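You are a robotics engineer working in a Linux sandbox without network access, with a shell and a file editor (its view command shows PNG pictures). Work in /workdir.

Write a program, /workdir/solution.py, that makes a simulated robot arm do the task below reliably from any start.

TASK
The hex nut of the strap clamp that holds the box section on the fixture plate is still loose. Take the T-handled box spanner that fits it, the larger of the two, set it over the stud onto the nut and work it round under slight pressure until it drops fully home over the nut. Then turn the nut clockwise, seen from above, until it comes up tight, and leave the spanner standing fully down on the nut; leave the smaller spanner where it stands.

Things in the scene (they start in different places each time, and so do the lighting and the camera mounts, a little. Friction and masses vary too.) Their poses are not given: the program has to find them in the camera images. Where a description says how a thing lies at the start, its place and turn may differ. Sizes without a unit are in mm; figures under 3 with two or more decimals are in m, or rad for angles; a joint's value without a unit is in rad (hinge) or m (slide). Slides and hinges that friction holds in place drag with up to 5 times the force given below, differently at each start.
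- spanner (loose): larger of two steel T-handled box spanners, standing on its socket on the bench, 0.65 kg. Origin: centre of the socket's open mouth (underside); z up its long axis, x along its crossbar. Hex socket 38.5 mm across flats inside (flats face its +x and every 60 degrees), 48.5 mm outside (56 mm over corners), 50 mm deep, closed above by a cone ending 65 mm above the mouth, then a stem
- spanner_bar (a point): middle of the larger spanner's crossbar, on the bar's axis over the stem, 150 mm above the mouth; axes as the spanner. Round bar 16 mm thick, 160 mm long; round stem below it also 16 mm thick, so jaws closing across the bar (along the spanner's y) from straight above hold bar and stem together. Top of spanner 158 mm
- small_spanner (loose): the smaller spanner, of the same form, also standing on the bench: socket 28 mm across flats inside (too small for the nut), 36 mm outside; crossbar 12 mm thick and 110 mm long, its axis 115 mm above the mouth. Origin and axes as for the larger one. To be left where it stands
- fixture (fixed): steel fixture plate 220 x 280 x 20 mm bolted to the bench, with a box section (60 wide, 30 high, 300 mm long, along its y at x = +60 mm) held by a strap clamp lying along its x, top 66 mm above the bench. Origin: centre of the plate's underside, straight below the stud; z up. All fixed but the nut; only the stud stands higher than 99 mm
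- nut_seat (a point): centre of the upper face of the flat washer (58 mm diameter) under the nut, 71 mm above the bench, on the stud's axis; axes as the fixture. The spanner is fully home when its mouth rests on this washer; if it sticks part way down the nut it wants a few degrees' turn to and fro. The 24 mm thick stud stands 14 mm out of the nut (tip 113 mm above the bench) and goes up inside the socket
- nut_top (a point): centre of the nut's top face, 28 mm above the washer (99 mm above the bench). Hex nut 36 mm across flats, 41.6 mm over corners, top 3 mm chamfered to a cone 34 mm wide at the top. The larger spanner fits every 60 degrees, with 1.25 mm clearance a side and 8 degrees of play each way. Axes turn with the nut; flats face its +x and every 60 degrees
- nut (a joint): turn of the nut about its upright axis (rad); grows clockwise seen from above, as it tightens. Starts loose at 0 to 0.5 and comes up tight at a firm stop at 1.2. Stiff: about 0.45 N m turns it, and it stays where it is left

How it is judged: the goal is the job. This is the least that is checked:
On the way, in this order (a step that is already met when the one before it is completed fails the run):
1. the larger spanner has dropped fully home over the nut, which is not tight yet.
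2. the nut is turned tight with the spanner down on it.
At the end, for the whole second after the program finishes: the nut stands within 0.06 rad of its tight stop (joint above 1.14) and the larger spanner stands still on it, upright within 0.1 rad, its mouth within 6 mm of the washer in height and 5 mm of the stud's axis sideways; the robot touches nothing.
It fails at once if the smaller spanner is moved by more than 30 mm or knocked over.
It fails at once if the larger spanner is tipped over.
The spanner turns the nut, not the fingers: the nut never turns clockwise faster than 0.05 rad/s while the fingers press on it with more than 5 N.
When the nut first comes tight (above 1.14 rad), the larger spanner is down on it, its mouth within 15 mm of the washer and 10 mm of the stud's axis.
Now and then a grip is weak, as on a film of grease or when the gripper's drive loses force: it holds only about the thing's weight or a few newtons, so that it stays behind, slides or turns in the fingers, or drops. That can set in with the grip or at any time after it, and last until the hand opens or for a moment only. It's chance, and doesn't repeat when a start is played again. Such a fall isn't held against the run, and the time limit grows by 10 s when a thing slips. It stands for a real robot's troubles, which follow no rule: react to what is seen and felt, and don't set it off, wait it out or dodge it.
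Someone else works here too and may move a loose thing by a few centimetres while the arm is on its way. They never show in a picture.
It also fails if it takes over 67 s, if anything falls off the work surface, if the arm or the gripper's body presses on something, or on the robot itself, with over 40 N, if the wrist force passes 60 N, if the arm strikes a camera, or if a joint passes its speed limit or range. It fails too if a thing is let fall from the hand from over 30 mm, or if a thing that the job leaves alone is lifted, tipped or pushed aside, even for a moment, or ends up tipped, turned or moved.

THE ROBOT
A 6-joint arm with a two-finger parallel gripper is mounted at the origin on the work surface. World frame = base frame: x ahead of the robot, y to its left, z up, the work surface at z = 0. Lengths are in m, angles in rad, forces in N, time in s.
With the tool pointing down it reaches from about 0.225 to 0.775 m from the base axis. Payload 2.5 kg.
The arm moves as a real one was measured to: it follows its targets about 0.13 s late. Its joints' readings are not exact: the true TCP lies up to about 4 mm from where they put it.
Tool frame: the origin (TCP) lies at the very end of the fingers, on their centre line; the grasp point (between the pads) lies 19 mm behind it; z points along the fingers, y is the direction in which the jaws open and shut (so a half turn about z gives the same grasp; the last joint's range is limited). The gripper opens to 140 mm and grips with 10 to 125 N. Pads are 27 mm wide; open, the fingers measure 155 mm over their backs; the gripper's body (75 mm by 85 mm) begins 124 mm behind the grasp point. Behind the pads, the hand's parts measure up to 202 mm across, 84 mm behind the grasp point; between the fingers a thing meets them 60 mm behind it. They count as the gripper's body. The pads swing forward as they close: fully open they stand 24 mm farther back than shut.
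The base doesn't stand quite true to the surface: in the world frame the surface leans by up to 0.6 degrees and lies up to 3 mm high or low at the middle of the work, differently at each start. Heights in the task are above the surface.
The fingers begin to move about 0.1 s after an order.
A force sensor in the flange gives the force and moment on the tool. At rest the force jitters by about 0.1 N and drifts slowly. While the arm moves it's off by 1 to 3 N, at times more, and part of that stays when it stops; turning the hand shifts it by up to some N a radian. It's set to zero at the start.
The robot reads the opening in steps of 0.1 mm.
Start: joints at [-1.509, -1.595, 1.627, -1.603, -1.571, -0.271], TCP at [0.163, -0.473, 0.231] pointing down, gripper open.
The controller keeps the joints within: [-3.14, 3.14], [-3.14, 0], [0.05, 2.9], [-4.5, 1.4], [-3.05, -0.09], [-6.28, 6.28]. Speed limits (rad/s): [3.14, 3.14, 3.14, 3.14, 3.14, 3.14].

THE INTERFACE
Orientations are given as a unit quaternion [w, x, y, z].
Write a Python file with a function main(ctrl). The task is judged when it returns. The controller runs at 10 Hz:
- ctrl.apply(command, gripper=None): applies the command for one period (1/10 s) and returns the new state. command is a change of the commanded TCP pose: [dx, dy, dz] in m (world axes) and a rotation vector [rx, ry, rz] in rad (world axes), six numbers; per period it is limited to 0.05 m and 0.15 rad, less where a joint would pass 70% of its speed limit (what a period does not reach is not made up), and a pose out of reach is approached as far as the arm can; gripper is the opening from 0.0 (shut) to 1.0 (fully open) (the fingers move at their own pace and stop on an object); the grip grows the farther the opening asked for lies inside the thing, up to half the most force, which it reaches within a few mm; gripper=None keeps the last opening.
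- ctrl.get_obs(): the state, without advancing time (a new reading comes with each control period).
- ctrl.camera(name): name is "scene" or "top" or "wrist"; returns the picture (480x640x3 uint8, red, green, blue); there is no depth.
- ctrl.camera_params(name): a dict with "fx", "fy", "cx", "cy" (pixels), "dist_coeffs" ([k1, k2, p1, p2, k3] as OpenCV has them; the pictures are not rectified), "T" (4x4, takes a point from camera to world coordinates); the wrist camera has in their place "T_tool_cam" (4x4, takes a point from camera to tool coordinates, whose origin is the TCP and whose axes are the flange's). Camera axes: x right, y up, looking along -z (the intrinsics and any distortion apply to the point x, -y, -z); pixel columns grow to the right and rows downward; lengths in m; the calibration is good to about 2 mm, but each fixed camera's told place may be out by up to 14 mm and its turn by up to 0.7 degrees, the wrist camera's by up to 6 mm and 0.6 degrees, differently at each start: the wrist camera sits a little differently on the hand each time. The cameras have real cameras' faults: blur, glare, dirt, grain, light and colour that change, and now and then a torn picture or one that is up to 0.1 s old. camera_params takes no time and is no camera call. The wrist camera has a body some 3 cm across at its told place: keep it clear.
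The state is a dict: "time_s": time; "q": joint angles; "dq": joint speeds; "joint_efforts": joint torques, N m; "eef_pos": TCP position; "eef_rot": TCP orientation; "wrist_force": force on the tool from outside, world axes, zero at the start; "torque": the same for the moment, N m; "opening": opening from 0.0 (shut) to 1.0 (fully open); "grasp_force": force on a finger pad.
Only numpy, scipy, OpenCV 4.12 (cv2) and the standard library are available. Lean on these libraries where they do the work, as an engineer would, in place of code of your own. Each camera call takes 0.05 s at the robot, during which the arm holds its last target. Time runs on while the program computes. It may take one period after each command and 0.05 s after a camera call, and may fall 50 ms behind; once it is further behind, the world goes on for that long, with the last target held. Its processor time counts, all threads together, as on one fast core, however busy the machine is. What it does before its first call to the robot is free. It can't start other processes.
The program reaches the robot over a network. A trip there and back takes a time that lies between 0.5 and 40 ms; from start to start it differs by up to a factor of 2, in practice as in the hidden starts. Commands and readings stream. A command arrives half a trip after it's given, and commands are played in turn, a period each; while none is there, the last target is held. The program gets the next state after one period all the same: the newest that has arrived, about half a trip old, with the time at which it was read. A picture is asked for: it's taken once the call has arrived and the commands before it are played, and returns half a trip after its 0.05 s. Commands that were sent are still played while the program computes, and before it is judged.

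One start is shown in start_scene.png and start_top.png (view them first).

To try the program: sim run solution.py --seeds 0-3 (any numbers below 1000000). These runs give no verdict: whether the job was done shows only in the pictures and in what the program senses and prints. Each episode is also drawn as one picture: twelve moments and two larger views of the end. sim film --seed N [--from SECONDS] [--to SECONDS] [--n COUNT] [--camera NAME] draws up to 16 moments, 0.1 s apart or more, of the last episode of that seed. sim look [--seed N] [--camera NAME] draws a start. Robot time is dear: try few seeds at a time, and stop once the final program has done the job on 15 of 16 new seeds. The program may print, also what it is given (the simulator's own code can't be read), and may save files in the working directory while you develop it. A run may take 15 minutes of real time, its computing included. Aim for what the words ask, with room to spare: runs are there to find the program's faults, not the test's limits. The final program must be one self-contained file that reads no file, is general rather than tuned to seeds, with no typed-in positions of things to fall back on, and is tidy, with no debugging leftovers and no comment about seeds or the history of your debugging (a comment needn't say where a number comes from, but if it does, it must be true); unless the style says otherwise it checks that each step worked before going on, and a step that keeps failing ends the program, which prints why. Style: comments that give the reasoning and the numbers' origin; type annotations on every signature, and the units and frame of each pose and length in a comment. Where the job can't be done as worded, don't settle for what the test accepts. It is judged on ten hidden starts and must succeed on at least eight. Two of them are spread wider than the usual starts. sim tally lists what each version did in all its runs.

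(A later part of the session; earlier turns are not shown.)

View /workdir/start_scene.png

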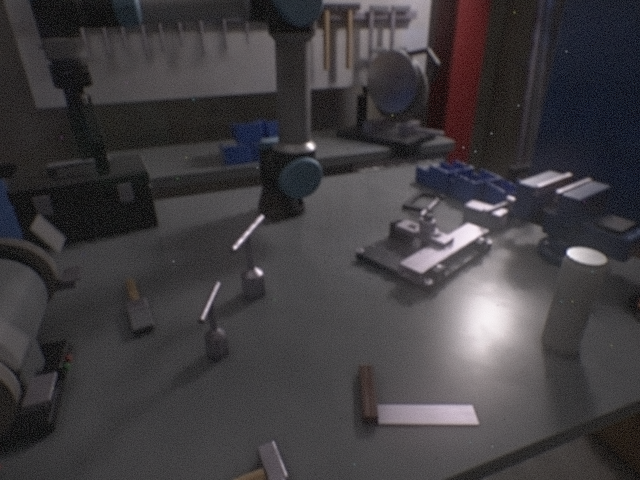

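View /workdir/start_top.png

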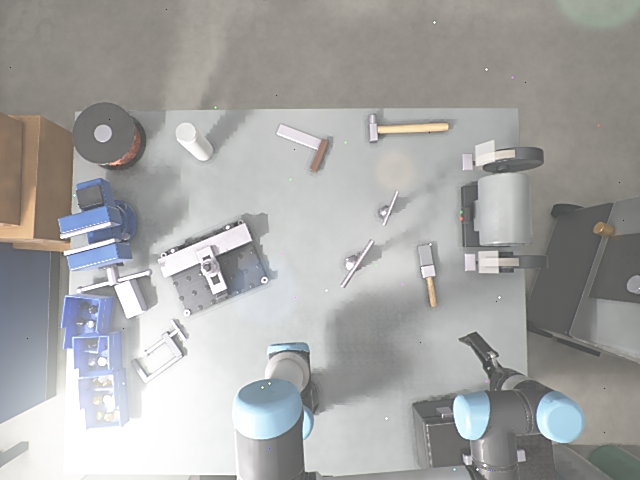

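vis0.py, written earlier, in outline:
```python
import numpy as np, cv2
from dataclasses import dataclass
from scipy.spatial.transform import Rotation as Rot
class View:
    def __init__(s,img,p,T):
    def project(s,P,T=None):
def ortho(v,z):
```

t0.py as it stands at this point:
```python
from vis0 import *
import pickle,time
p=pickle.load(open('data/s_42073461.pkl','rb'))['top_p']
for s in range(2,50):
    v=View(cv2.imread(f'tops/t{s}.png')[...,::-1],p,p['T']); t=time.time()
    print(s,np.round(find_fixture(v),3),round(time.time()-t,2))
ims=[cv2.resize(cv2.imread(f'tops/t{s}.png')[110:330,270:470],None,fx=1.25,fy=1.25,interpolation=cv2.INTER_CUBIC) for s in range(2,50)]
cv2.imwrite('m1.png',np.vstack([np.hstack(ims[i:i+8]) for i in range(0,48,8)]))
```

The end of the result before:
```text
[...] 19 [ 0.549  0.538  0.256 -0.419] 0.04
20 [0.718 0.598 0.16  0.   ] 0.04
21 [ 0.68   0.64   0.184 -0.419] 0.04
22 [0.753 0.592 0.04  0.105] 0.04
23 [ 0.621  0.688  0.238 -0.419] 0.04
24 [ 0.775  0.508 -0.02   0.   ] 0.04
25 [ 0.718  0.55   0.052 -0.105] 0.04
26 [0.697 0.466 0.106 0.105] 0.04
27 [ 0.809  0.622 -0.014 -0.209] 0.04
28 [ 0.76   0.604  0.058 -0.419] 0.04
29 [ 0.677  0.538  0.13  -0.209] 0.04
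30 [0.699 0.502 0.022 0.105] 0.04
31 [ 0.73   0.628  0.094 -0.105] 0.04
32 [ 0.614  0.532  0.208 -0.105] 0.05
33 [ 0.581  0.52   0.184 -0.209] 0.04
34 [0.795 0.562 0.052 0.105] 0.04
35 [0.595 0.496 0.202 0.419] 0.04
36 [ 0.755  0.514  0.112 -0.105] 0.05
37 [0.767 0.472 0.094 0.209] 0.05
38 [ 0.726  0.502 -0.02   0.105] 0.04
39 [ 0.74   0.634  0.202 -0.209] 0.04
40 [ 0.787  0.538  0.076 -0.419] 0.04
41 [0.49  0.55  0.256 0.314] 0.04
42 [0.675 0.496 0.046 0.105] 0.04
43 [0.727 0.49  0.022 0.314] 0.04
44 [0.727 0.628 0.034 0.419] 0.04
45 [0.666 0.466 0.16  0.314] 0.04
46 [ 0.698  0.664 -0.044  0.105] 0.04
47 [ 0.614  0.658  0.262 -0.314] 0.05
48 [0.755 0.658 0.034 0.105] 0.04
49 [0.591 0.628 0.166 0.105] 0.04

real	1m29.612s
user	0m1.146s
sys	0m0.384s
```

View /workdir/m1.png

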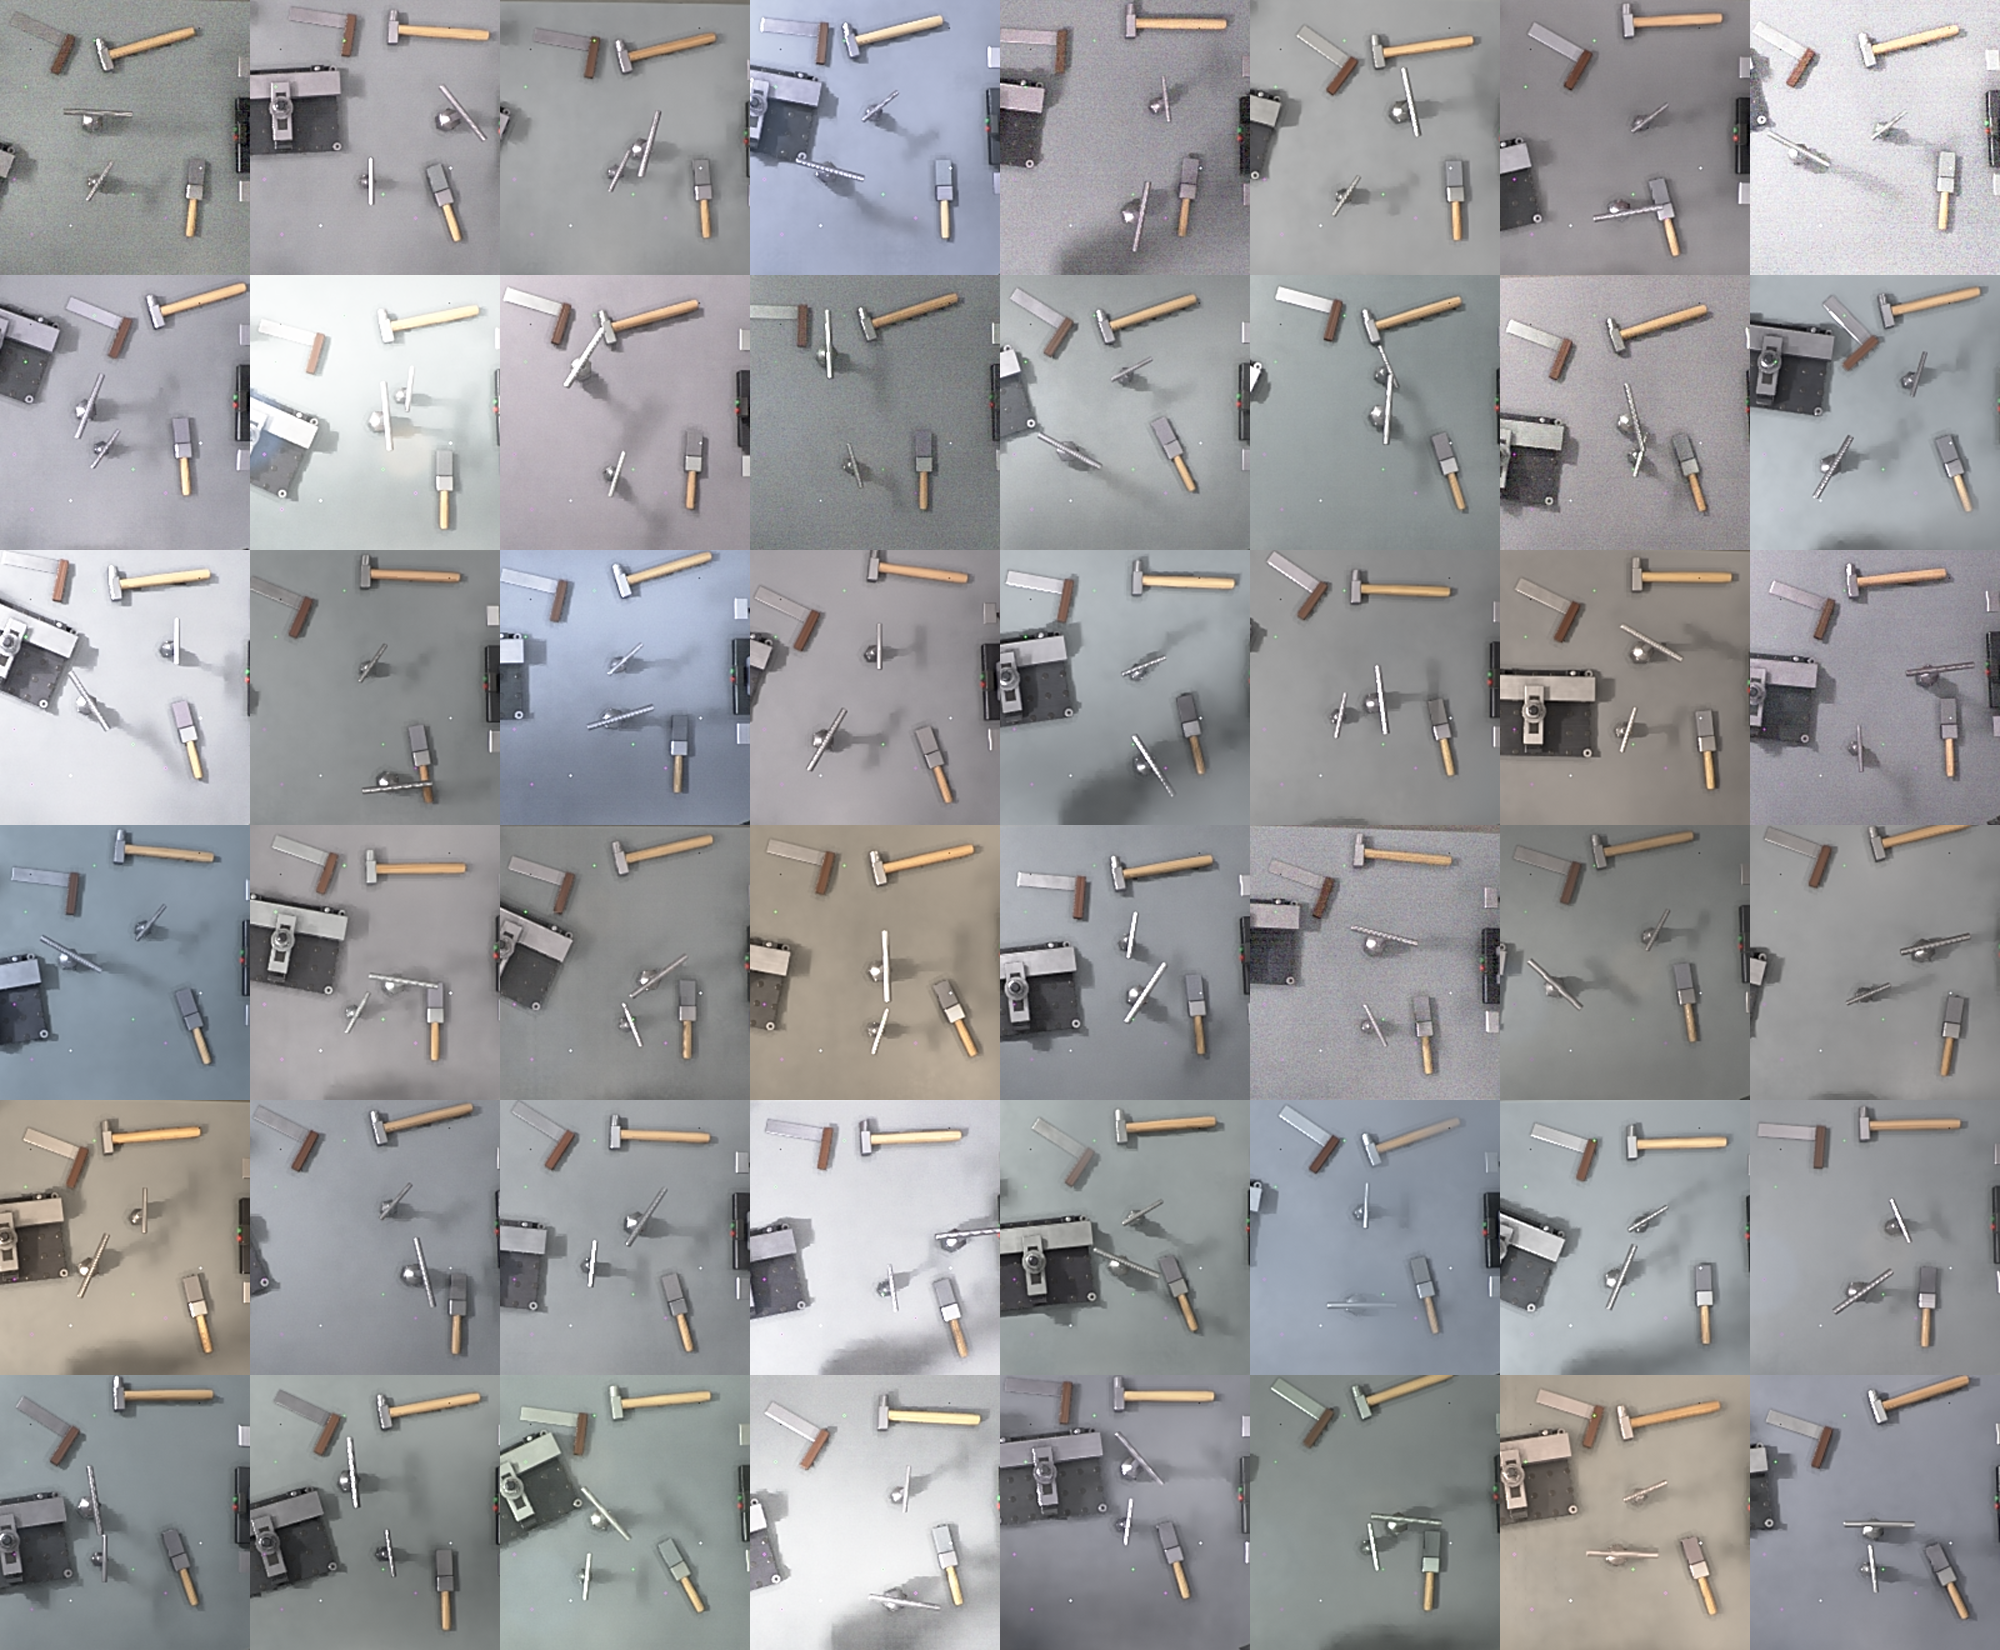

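```bash
cd /workdir; cat >> vis0.py <<'E'

def bar_candidates(v,L,D,H,W,k=6):
    def field(z):
        o=cv2.GaussianBlur(ortho(v,z),(0,0),0.7)
        gx=cv2.Sobel(o,cv2.CV_32F,1,0,scale=1/8); gy=cv2.Sobel(o,cv2.CV_32F,0,1,scale=1/8)
        m=gx*gx+gy*gy; e=max(9*np.median(m),1.)
        den=cv2.GaussianBlur(m,(0,0),1.0)+e
        return (gx*gx-gy*gy)/den,2*gx*gy/den
    c2,s2=field(H)
    n=int((L/2+.03)/CELL); X,Y=np.meshgrid(*[np.arange(-n,n+1)*CELL]*2)
    best=np.full(c2.shape,-9,np.float32); ang=np.zeros_like(best)
    soft=lambda d:np.clip(d/CELL+.5,0,1)
    for a in np.radians(np.arange(0,180,4)):
        x=abs(X*np.cos(a)+Y*np.sin(a)); y=abs(-X*np.sin(a)+Y*np.cos(a))
        on=soft(L/2-x)*soft(D/2+.002-y); end=soft(L/2+.024-x)*soft(D/2+.002-y)-on; fl=soft(L/2-x)*(soft(D/2+.016-y)-soft(D/2+.007-y))
        ker=on/on.sum()-.3*end/end.sum()-.4*fl/fl.sum()
        r=cv2.filter2D(np.maximum(-(c2*np.float32(np.cos(2*a))+s2*np.float32(np.sin(2*a))),0),-1,ker.astype(np.float32))
        ang[r>best]=a; best=np.maximum(best,r)
    c2,s2=field(H*.25); R=np.hypot(X,Y); ring=soft(.005-abs(R-W*.53)); ring/=ring.sum(); ph=2*np.arctan2(Y,X)
    rr=cv2.filter2D(c2,-1,(ring*np.cos(ph)).astype(np.float32))+cv2.filter2D(s2,-1,(ring*np.sin(ph)).astype(np.float32))
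    tot=best+rr; out=[]
    for i in range(k):
        _,m,_,l=cv2.minMaxLoc(tot); out.append((m,GX[l[0]],GY[l[1]],ang[l[1],l[0]],rr[l[1],l[0]])); cv2.circle(tot,l,12,-9,-1)
    return np.array(out)
E
cat > t0.py <<'E'
from vis0 import *
import pickle,time
cv2.setNumThreads(1)
p=pickle.load(open('data/s_42073461.pkl','rb'))['top_p']; ims=[]
for s in range(2,50):
    im=cv2.imread(f'tops/t{s}.png');v=View(im[...,::-1],p,p['T']); t=time.time()
    c=bar_candidates(v,.16,.016,.15,.0485); d=bar_candidates(v,.11,.012,.115,.036)
    d=d[np.hypot(*(d[:,1:3]-c[0,1:3]).T)>.045]
    print(s,np.round(c[0],3),np.round(c[1:3,0],2),np.round(d[0],3),np.round(d[1,0],2),round(np.hypot(*(d[0,1:3]-c[0,1:3])),3),round(time.time()-t,2))
    for cc,L,H,col in((c[0],.08,.15,(0,0,255)),(d[0],.055,.115,(0,255,0))):
        for sg in(-1,1):
            u=v.project(np.array([cc[1]+sg*L*np.cos(cc[3]),cc[2]+sg*L*np.sin(cc[3]),H])); cv2.circle(im,tuple(np.int32(u+.5).tolist()),2,col,-1)
    ims.append(im[110:330,270:470])
cv2.imwrite('m1.png',np.vstack([np.hstack(ims[i:i+8]) for i in range(0,48,8)]))
E
python3 t0.py
```

View /workdir/m1.png

```text
2 [1.055 0.503 0.596 1.815 0.341] [0.98 0.93] [1.061 0.464 0.224 2.793 0.545] 1.03 0.374 0.93
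3 [1.198 0.521 0.557 1.815 0.404] [1.17 1.12] [ 1.278  0.455 -0.22   0.     0.311] 1.05 0.78 0.75
4 [ 1.13   0.539 -0.283  2.862  0.307] [1.11 1.1 ] [ 0.987  0.716 -0.646  1.676  0.446] 0.99 0.404 0.75
5 [1.084 0.491 0.593 1.885 0.422] [1.02 0.98] [ 1.112  0.428 -0.418  0.07   0.594] 1.06 1.013 0.75
6 [ 1.116  0.38  -0.259  2.932  0.379] [0.96 0.91] [ 1.164  0.644 -0.331  0.07   0.41 ] 0.96 0.274 0.74
7 [ 1.376  0.632 -0.31   0.14   0.509] [1.06 1.02] [1.065 0.089 0.662 3.002 0.581] 1.03 1.113 0.72
8 [1.137 0.563 0.62  1.815 0.333] [1.08 0.97] [1.033 0.422 0.488 1.745 0.288] 0.95 0.193 0.74
9 [0.837 0.47  0.584 1.955 0.396] [0.83 0.8 ] [0.945 0.05  0.659 3.002 0.466] 0.92 0.427 0.77
10 [1.136 0.527 0.59  1.815 0.476] [1.01 0.96] [1.037 0.446 0.473 1.745 0.39 ] 0.97 0.142 0.76
11 [ 1.217  0.545 -0.253  0.07   0.444] [0.93 0.92] [ 1.185  0.605 -0.313  3.002  0.459] 1.03 0.085 0.78
12 [1.067 0.548 0.611 1.815 0.243] [1.04 0.97] [ 1.122  0.413 -0.208  2.793  0.259] 1.01 0.83 0.72
13 [1.068 0.539 0.596 1.815 0.281] [1.03 0.93] [0.986 0.623 0.296 3.072 0.572] 0.86 0.312 0.75
14 [1.077 0.521 0.596 1.815 0.428] [0.95 0.91] [ 1.131  0.506 -0.349  0.489  0.419] 1.0 0.945 0.78
15 [1.073 0.89  0.584 0.559 0.99 ] [1.06 1.05] [ 1.117  0.536 -0.259  3.072  0.297] 1.1 0.914 0.76
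16 [1.013 0.515 0.575 1.885 0.29 ] [0.99 0.98] [ 0.984  0.428 -0.403  0.209  0.585] 0.97 0.982 0.76
17 [1.04  0.56  0.584 1.815 0.375] [1.   0.99] [ 1.037  0.644 -0.334  2.862  0.502] 0.96 0.922 0.76
18 [1.06  0.524 0.56  1.885 0.489] [1.05 1.04] [ 1.504  0.659 -0.355  0.     0.654] 1.07 0.925 0.73
19 [1.098 0.479 0.596 1.815 0.484] [0.98 0.91] [0.991 0.392 0.494 1.955 0.403] 0.98 0.134 0.77
20 [1.122 0.5   0.605 1.815 0.354] [0.93 0.91] [0.999 0.563 0.167 0.07  0.559] 0.98 0.443 0.77
21 [1.143 0.464 0.617 1.885 0.494] [1.   0.95] [ 1.322  0.653 -0.241  0.     0.547] 1.08 0.879 0.81
22 [ 1.07   0.377 -0.283  0.559  0.323] [1.06 0.89] [ 1.055  0.749 -0.661  1.815  0.534] 1.02 0.53 0.77
23 [ 1.208  0.527 -0.238  0.14   0.435] [1.04 0.9 ] [ 1.068  0.734 -0.634  1.676  0.422] 0.99 0.447 0.74
24 [ 1.174  0.659 -0.283  1.047  0.414] [0.99 0.95] [ 1.216  0.458 -0.235  2.793  0.351] 1.07 0.207 0.77
25 [1.038 0.542 0.59  1.815 0.257] [1.03 0.96] [ 0.998  0.455 -0.43   0.07   0.591] 0.95 1.024 0.79
26 [ 0.994  0.572 -0.106  1.047  0.297] [0.99 0.97] [ 1.068  0.452 -0.4    0.419  0.476] 0.95 0.318 0.79
27 [1.158 0.575 0.581 1.815 0.349] [1.04 0.91] [ 0.978  0.74  -0.649  1.815  0.441] 0.98 1.241 0.74
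28 [1.074 0.533 0.578 1.815 0.298] [1.   0.94] [ 1.124  0.413 -0.244  0.349  0.239] 1.07 0.831 0.74
29 [ 1.167  0.545 -0.25   0.     0.323] [1.06 0.96] [ 1.16   0.398 -0.241  2.793  0.254] 1.09 0.147 0.73
30 [1.09  0.842 0.626 1.466 0.991] [1.09 1.03] [ 1.196  0.614 -0.247  3.002  0.385] 1.17 0.902 0.82
31 [1.017 0.494 0.605 1.745 0.302] [1.   0.97] [ 0.996  0.407 -0.229  0.419  0.245] 0.95 0.839 0.79
32 [1.215 0.491 0.596 1.815 0.452] [0.92 0.92] [1.062 0.494 0.224 0.    0.614] 0.98 0.372 0.75
33 [1.032 0.575 0.593 1.815 0.366] [0.99 0.95] [ 1.066  0.782 -0.685  1.606  0.32 ] 1.02 1.295 0.76
34 [ 1.105  0.491 -0.154  2.723  0.302] [0.98 0.94] [ 1.319  0.617 -0.277  3.072  0.606] 1.08 0.176 0.76
35 [ 1.31   0.473 -0.337  0.209  0.451] [1.03 1.01] [0.994 0.683 0.611 1.745 0.414] 0.95 0.971 0.78
36 [0.983 0.503 0.617 1.885 0.373] [0.94 0.93] [ 1.068  0.428 -0.367  0.349  0.387] 1.03 0.987 0.76
37 [ 1.092  0.56  -0.445  1.606  0.377] [0.97 0.9 ] [ 1.198  0.437 -0.268  0.14   0.526] 0.99 0.216 0.76
38 [1.019 0.578 0.578 1.815 0.228] [1.01 0.99] [ 1.055  0.44  -0.376  0.279  0.578] 1.01 0.964 0.75
39 [1.081 0.482 0.587 1.885 0.474] [0.95 0.95] [ 1.233  0.629 -0.211  3.072  0.376] 1.08 0.811 0.73
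40 [ 1.213  0.464 -0.214  2.723  0.427] [0.98 0.98] [1.069 0.05  0.644 3.002 0.547] 1.01 0.953 0.76
41 [ 1.112  0.59  -0.289  0.349  0.591] [1.08 1.03] [1.038 0.515 0.263 0.279 0.624] 1.03 0.557 0.76
42 [1.067 0.527 0.614 1.815 0.396] [1.05 1.04] [ 1.128  0.737 -0.622  1.676  0.444] 1.01 1.254 0.75
43 [ 1.077  0.644 -0.175  0.07   0.314] [0.96 0.93] [ 1.401  0.464 -0.262  0.14   0.6  ] 1.0 0.2 0.76
44 [1.117 0.464 0.584 1.815 0.386] [1.09 1.03] [ 1.189  0.536 -0.202  0.698  0.392] 0.94 0.789 0.74
45 [ 0.964  0.608 -0.301  3.002  0.528] [0.95 0.9 ] [ 1.075  0.782 -0.7    1.606  0.284] 1.06 0.435 0.77
46 [ 1.17   0.677 -0.265  0.698  0.446] [1.11 1.04] [ 1.361  0.536 -0.238  3.002  0.455] 0.99 0.144 0.78
47 [1.121 0.539 0.602 1.815 0.394] [1.05 1.03] [ 1.275  0.476 -0.226  0.14   0.345] 0.99 0.83 0.8
48 [1.14  0.572 0.59  1.815 0.333] [1.05 1.01] [ 1.027  0.773 -0.673  1.606  0.426] 0.95 1.279 0.75
49 [1.073 0.854 0.599 1.396 0.957] [1.01 1.  ] [ 1.138  0.422 -0.223  0.07   0.257] 1.02 0.929 0.75
```

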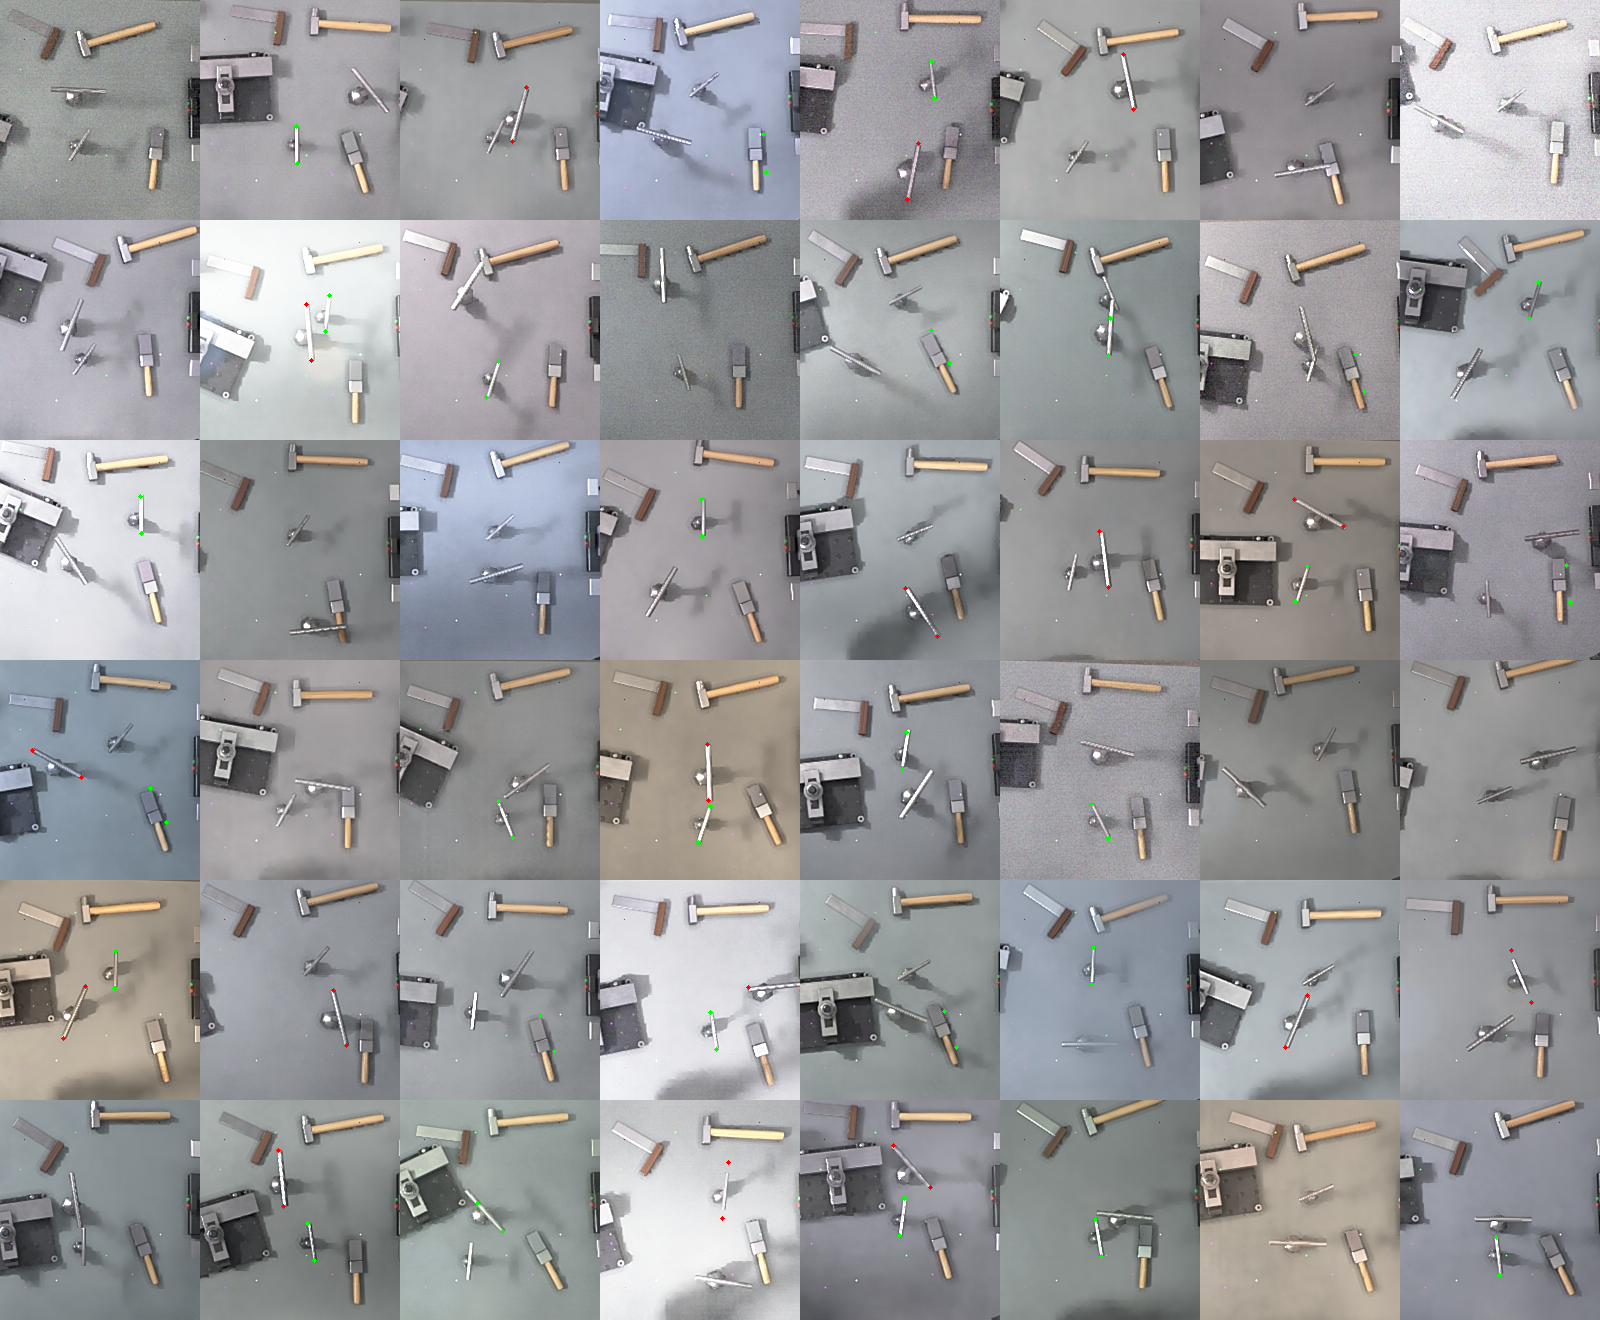

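```bash
cd /workdir; cat vis0.py > probe1.py; cat >> probe1.py <<'E'
import pickle
def down(yaw): return Rot.from_euler('z',yaw)*Rot.from_euler('x',np.pi)
class Arm:
    def __init__(s,c):
        s.c=c; s.o=c.get_obs(); s.p=s.o['eef_pos'].copy(); s.R=Rot.from_quat(s.o['eef_rot'],scalar_first=True); m=s.R.as_matrix(); s.yaw=np.arctan2(m[1,0],m[0,0]); s.log=[]
    def step(s,p,yaw,g=None):
        R=down(yaw); s.o=s.c.apply(np.r_[p-s.p,(R*s.R.inv()).as_rotvec()],g); s.p=np.array(p); s.R=R; s.yaw=yaw; s.log.append((s.p,yaw,s.o))
    def move(s,p,yaw,settle=4):
        p0,y0=s.p,s.yaw; d=np.linalg.norm(p-p0); n=int(np.ceil(10*max(1.57*d/.45,1.57*abs(yaw-y0)/1.45,np.sqrt(4.9*d/1.5),.2)))
        for i in range(1,n+1):
            u=.5-.5*np.cos(np.pi*i/n); s.step(p0+(p-p0)*u,y0+(yaw-y0)*u)
        for i in range(settle): s.step(s.p,s.yaw)
def main(ctrl):
    a=Arm(ctrl); d={}
    for n in ['scene','top','wrist']:
        d[n+'_p']=ctrl.camera_params(n); d[n]=[ctrl.camera(n) for i in range(3)]
    f=find_fixture(View(np.median(d['top'],0),d['top_p'],d['top_p']['T'])); d['f']=f; d['v']=[]
    def snap():
        d['v'].append(([ctrl.camera('wrist') for i in range(3)],ctrl.get_obs())); o=ctrl.get_obs(); print(round(o['time_s'],2),np.round(1000*(o['eef_pos']-a.p),2),np.round(o['wrist_force'],2),np.round(o['torque'],3))
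    for az in (-.7,-.25):
        a.move(np.array([.5*np.cos(az),.5*np.sin(az),.40]),az-.5); snap()
    for yaw,z in ((-1.3,.26),(0,.14),(1.6,.20)):
        a.move(np.array([f[1],f[2],z]),yaw); snap()
    d['log']=a.log
    pickle.dump(d,open('data/p_%d.pkl'%int(abs(d['top_p']['T'][0][3])*1e8),'wb')); print(int(abs(d['top_p']['T'][0][3])*1e8),f)
E
sed -i 's/(0,.14)/(0,.17)/' probe1.py
for s in 39 9 15 11; do sim run probe1.py --seeds $s; mv $(ls -t data/p_*|head -1) data/q$s.pkl; done
python3 -c "
import cv2,numpy as np,pickle
D=[pickle.load(open(f'data/q{s}.pkl','rb')) for s in (39,9,15,11)]
cv2.imwrite('m1.png',np.vstack([np.hstack([d['scene'][0]]+[v[0][0] for v in d['v'][:2]]) for d in D])[...,::-1])
cv2.imwrite('m2.png',np.vstack([np.hstack([v[0][0] for v in d['v'][2:]]) for d in D])[...,::-1])
"
```

View /workdir/m1.png

View /workdir/m2.png

```text
seed 39: ran (11.52 s)
  peaks (forces smoothed over 0.04 s; joint_speed as a share of its limit): {'wrist_N': 1.64, 'joint_speed': 0.44}
  printed:
    2.25 [-0.   -0.03  0.  ] [-0.14  0.34 -0.63] [0.018 0.009 0.011]
    3.74 [ 0.01 -0.01  0.  ] [-0.46  0.18 -0.29] [ 0.008  0.01  -0.002]
    5.73 [ 0.   -0.01 -0.02] [0.54 0.07 0.68] [ 0.001 -0.02   0.008]
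    7.83 [-0.01 -0.01  0.02] [-1.36  0.71  0.26] [ 0.022 -0.007  0.022]
    10.22 [-0.   -0.02  0.02] [-1.18 -0.47 -0.98] [-0.002 -0.024  0.032]
    40351423 (0.726860523223877, np.float64(0.6275000000000001), np.float64(0.2015), np.float64(-0.20943951023931956))
seed 39 drawn, picture: /workdir/pics/film_3_39.png
1 run
seed 9: ran (11.57 s)
  peaks (forces smoothed over 0.04 s; joint_speed as a share of its limit): {'wrist_N': 1.64, 'joint_speed': 0.44}
  printed:
    2.23 [-0.   -0.06  0.01] [-0.9  -0.47 -1.17] [-0.016  0.015  0.008]
    3.72 [-0.   -0.06  0.01] [-0.04  0.07 -1.18] [-0.028  0.002  0.006]
    5.8 [ 0.01 -0.07  0.1 ] [-0.14 -1.04 -0.76] [ 0.025  0.005 -0.003]
    7.88 [ 0.01 -0.05 -0.  ] [-1.19  2.22 -0.01] [-0.001 -0.011 -0.018]
    10.28 [ 0.   -0.07  0.07] [-4.09  1.77 -1.13] [ 0.032 -0.039 -0.083]
    42127408 (0.49263790249824524, np.float64(0.6935), np.float64(0.2015), np.float64(0.20943951023931956))
seed 9 drawn, picture: /workdir/pics/film_4_9.png
1 run
seed 15: ran (11.74 s, 0.05 s of it while the program computed)
  peaks (forces smoothed over 0.04 s; joint_speed as a share of its limit): {'wrist_N': 1.63, 'joint_speed': 0.44}
  printed:
    2.29 [ 0.02  0.01 -0.01] [-1.39  0.1   0.51] [-0.002 -0.045 -0.016]
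    3.77 [ 0.01 -0.02  0.05] [-2.12 -0.12  1.05] [ 0.014 -0.086 -0.02 ]
    5.97 [ 0.06 -0.02 -0.02] [-0.84  0.04  0.67] [-0.014 -0.036 -0.028]
    8.06 [ 0.   -0.01 -0.04] [-2.63  0.06  1.45] [ 0.032 -0.108  0.032]
    10.44 [-0.    0.04 -0.06] [-2.52 -1.97  0.94] [ 0.095 -0.05   0.092]
    40679691 (0.5191733837127686, np.float64(0.6335000000000001), np.float64(0.25550000000000006), np.float64(-0.4188790204786391))
seed 15 drawn, picture: /workdir/pics/film_5_15.png
1 run
seed 11: ran (11.19 s)
  peaks (forces smoothed over 0.04 s; joint_speed as a share of its limit): {'wrist_N': 1.64, 'joint_speed': 0.47}
  printed:
    2.28 [-0.04  0.01  0.01] [ 0.16 -0.63  0.28] [ 0.017 -0.009 -0.01 ]
    3.78 [-0.02  0.07 -0.04] [ 0.93 -0.53  0.64] [0.01  0.002 0.005]
    5.38 [-0.01  0.04 -0.  ] [-0.3  -1.    0.73] [-0.     0.006  0.001]
    7.48 [-0.01  0.03 -0.  ] [1.13 0.86 1.14] [ 0.001 -0.007  0.002]
    9.88 [-0.02  0.04 -0.04] [0.42 3.23 0.19] [-0.011  0.016 -0.025]
    39490190 (0.7263675332069397, np.float64(0.4895), np.float64(0.08750000000000002), np.float64(-0.4188790204786391))
seed 11 drawn, picture: /workdir/pics/film_6_11.png
1 run
```

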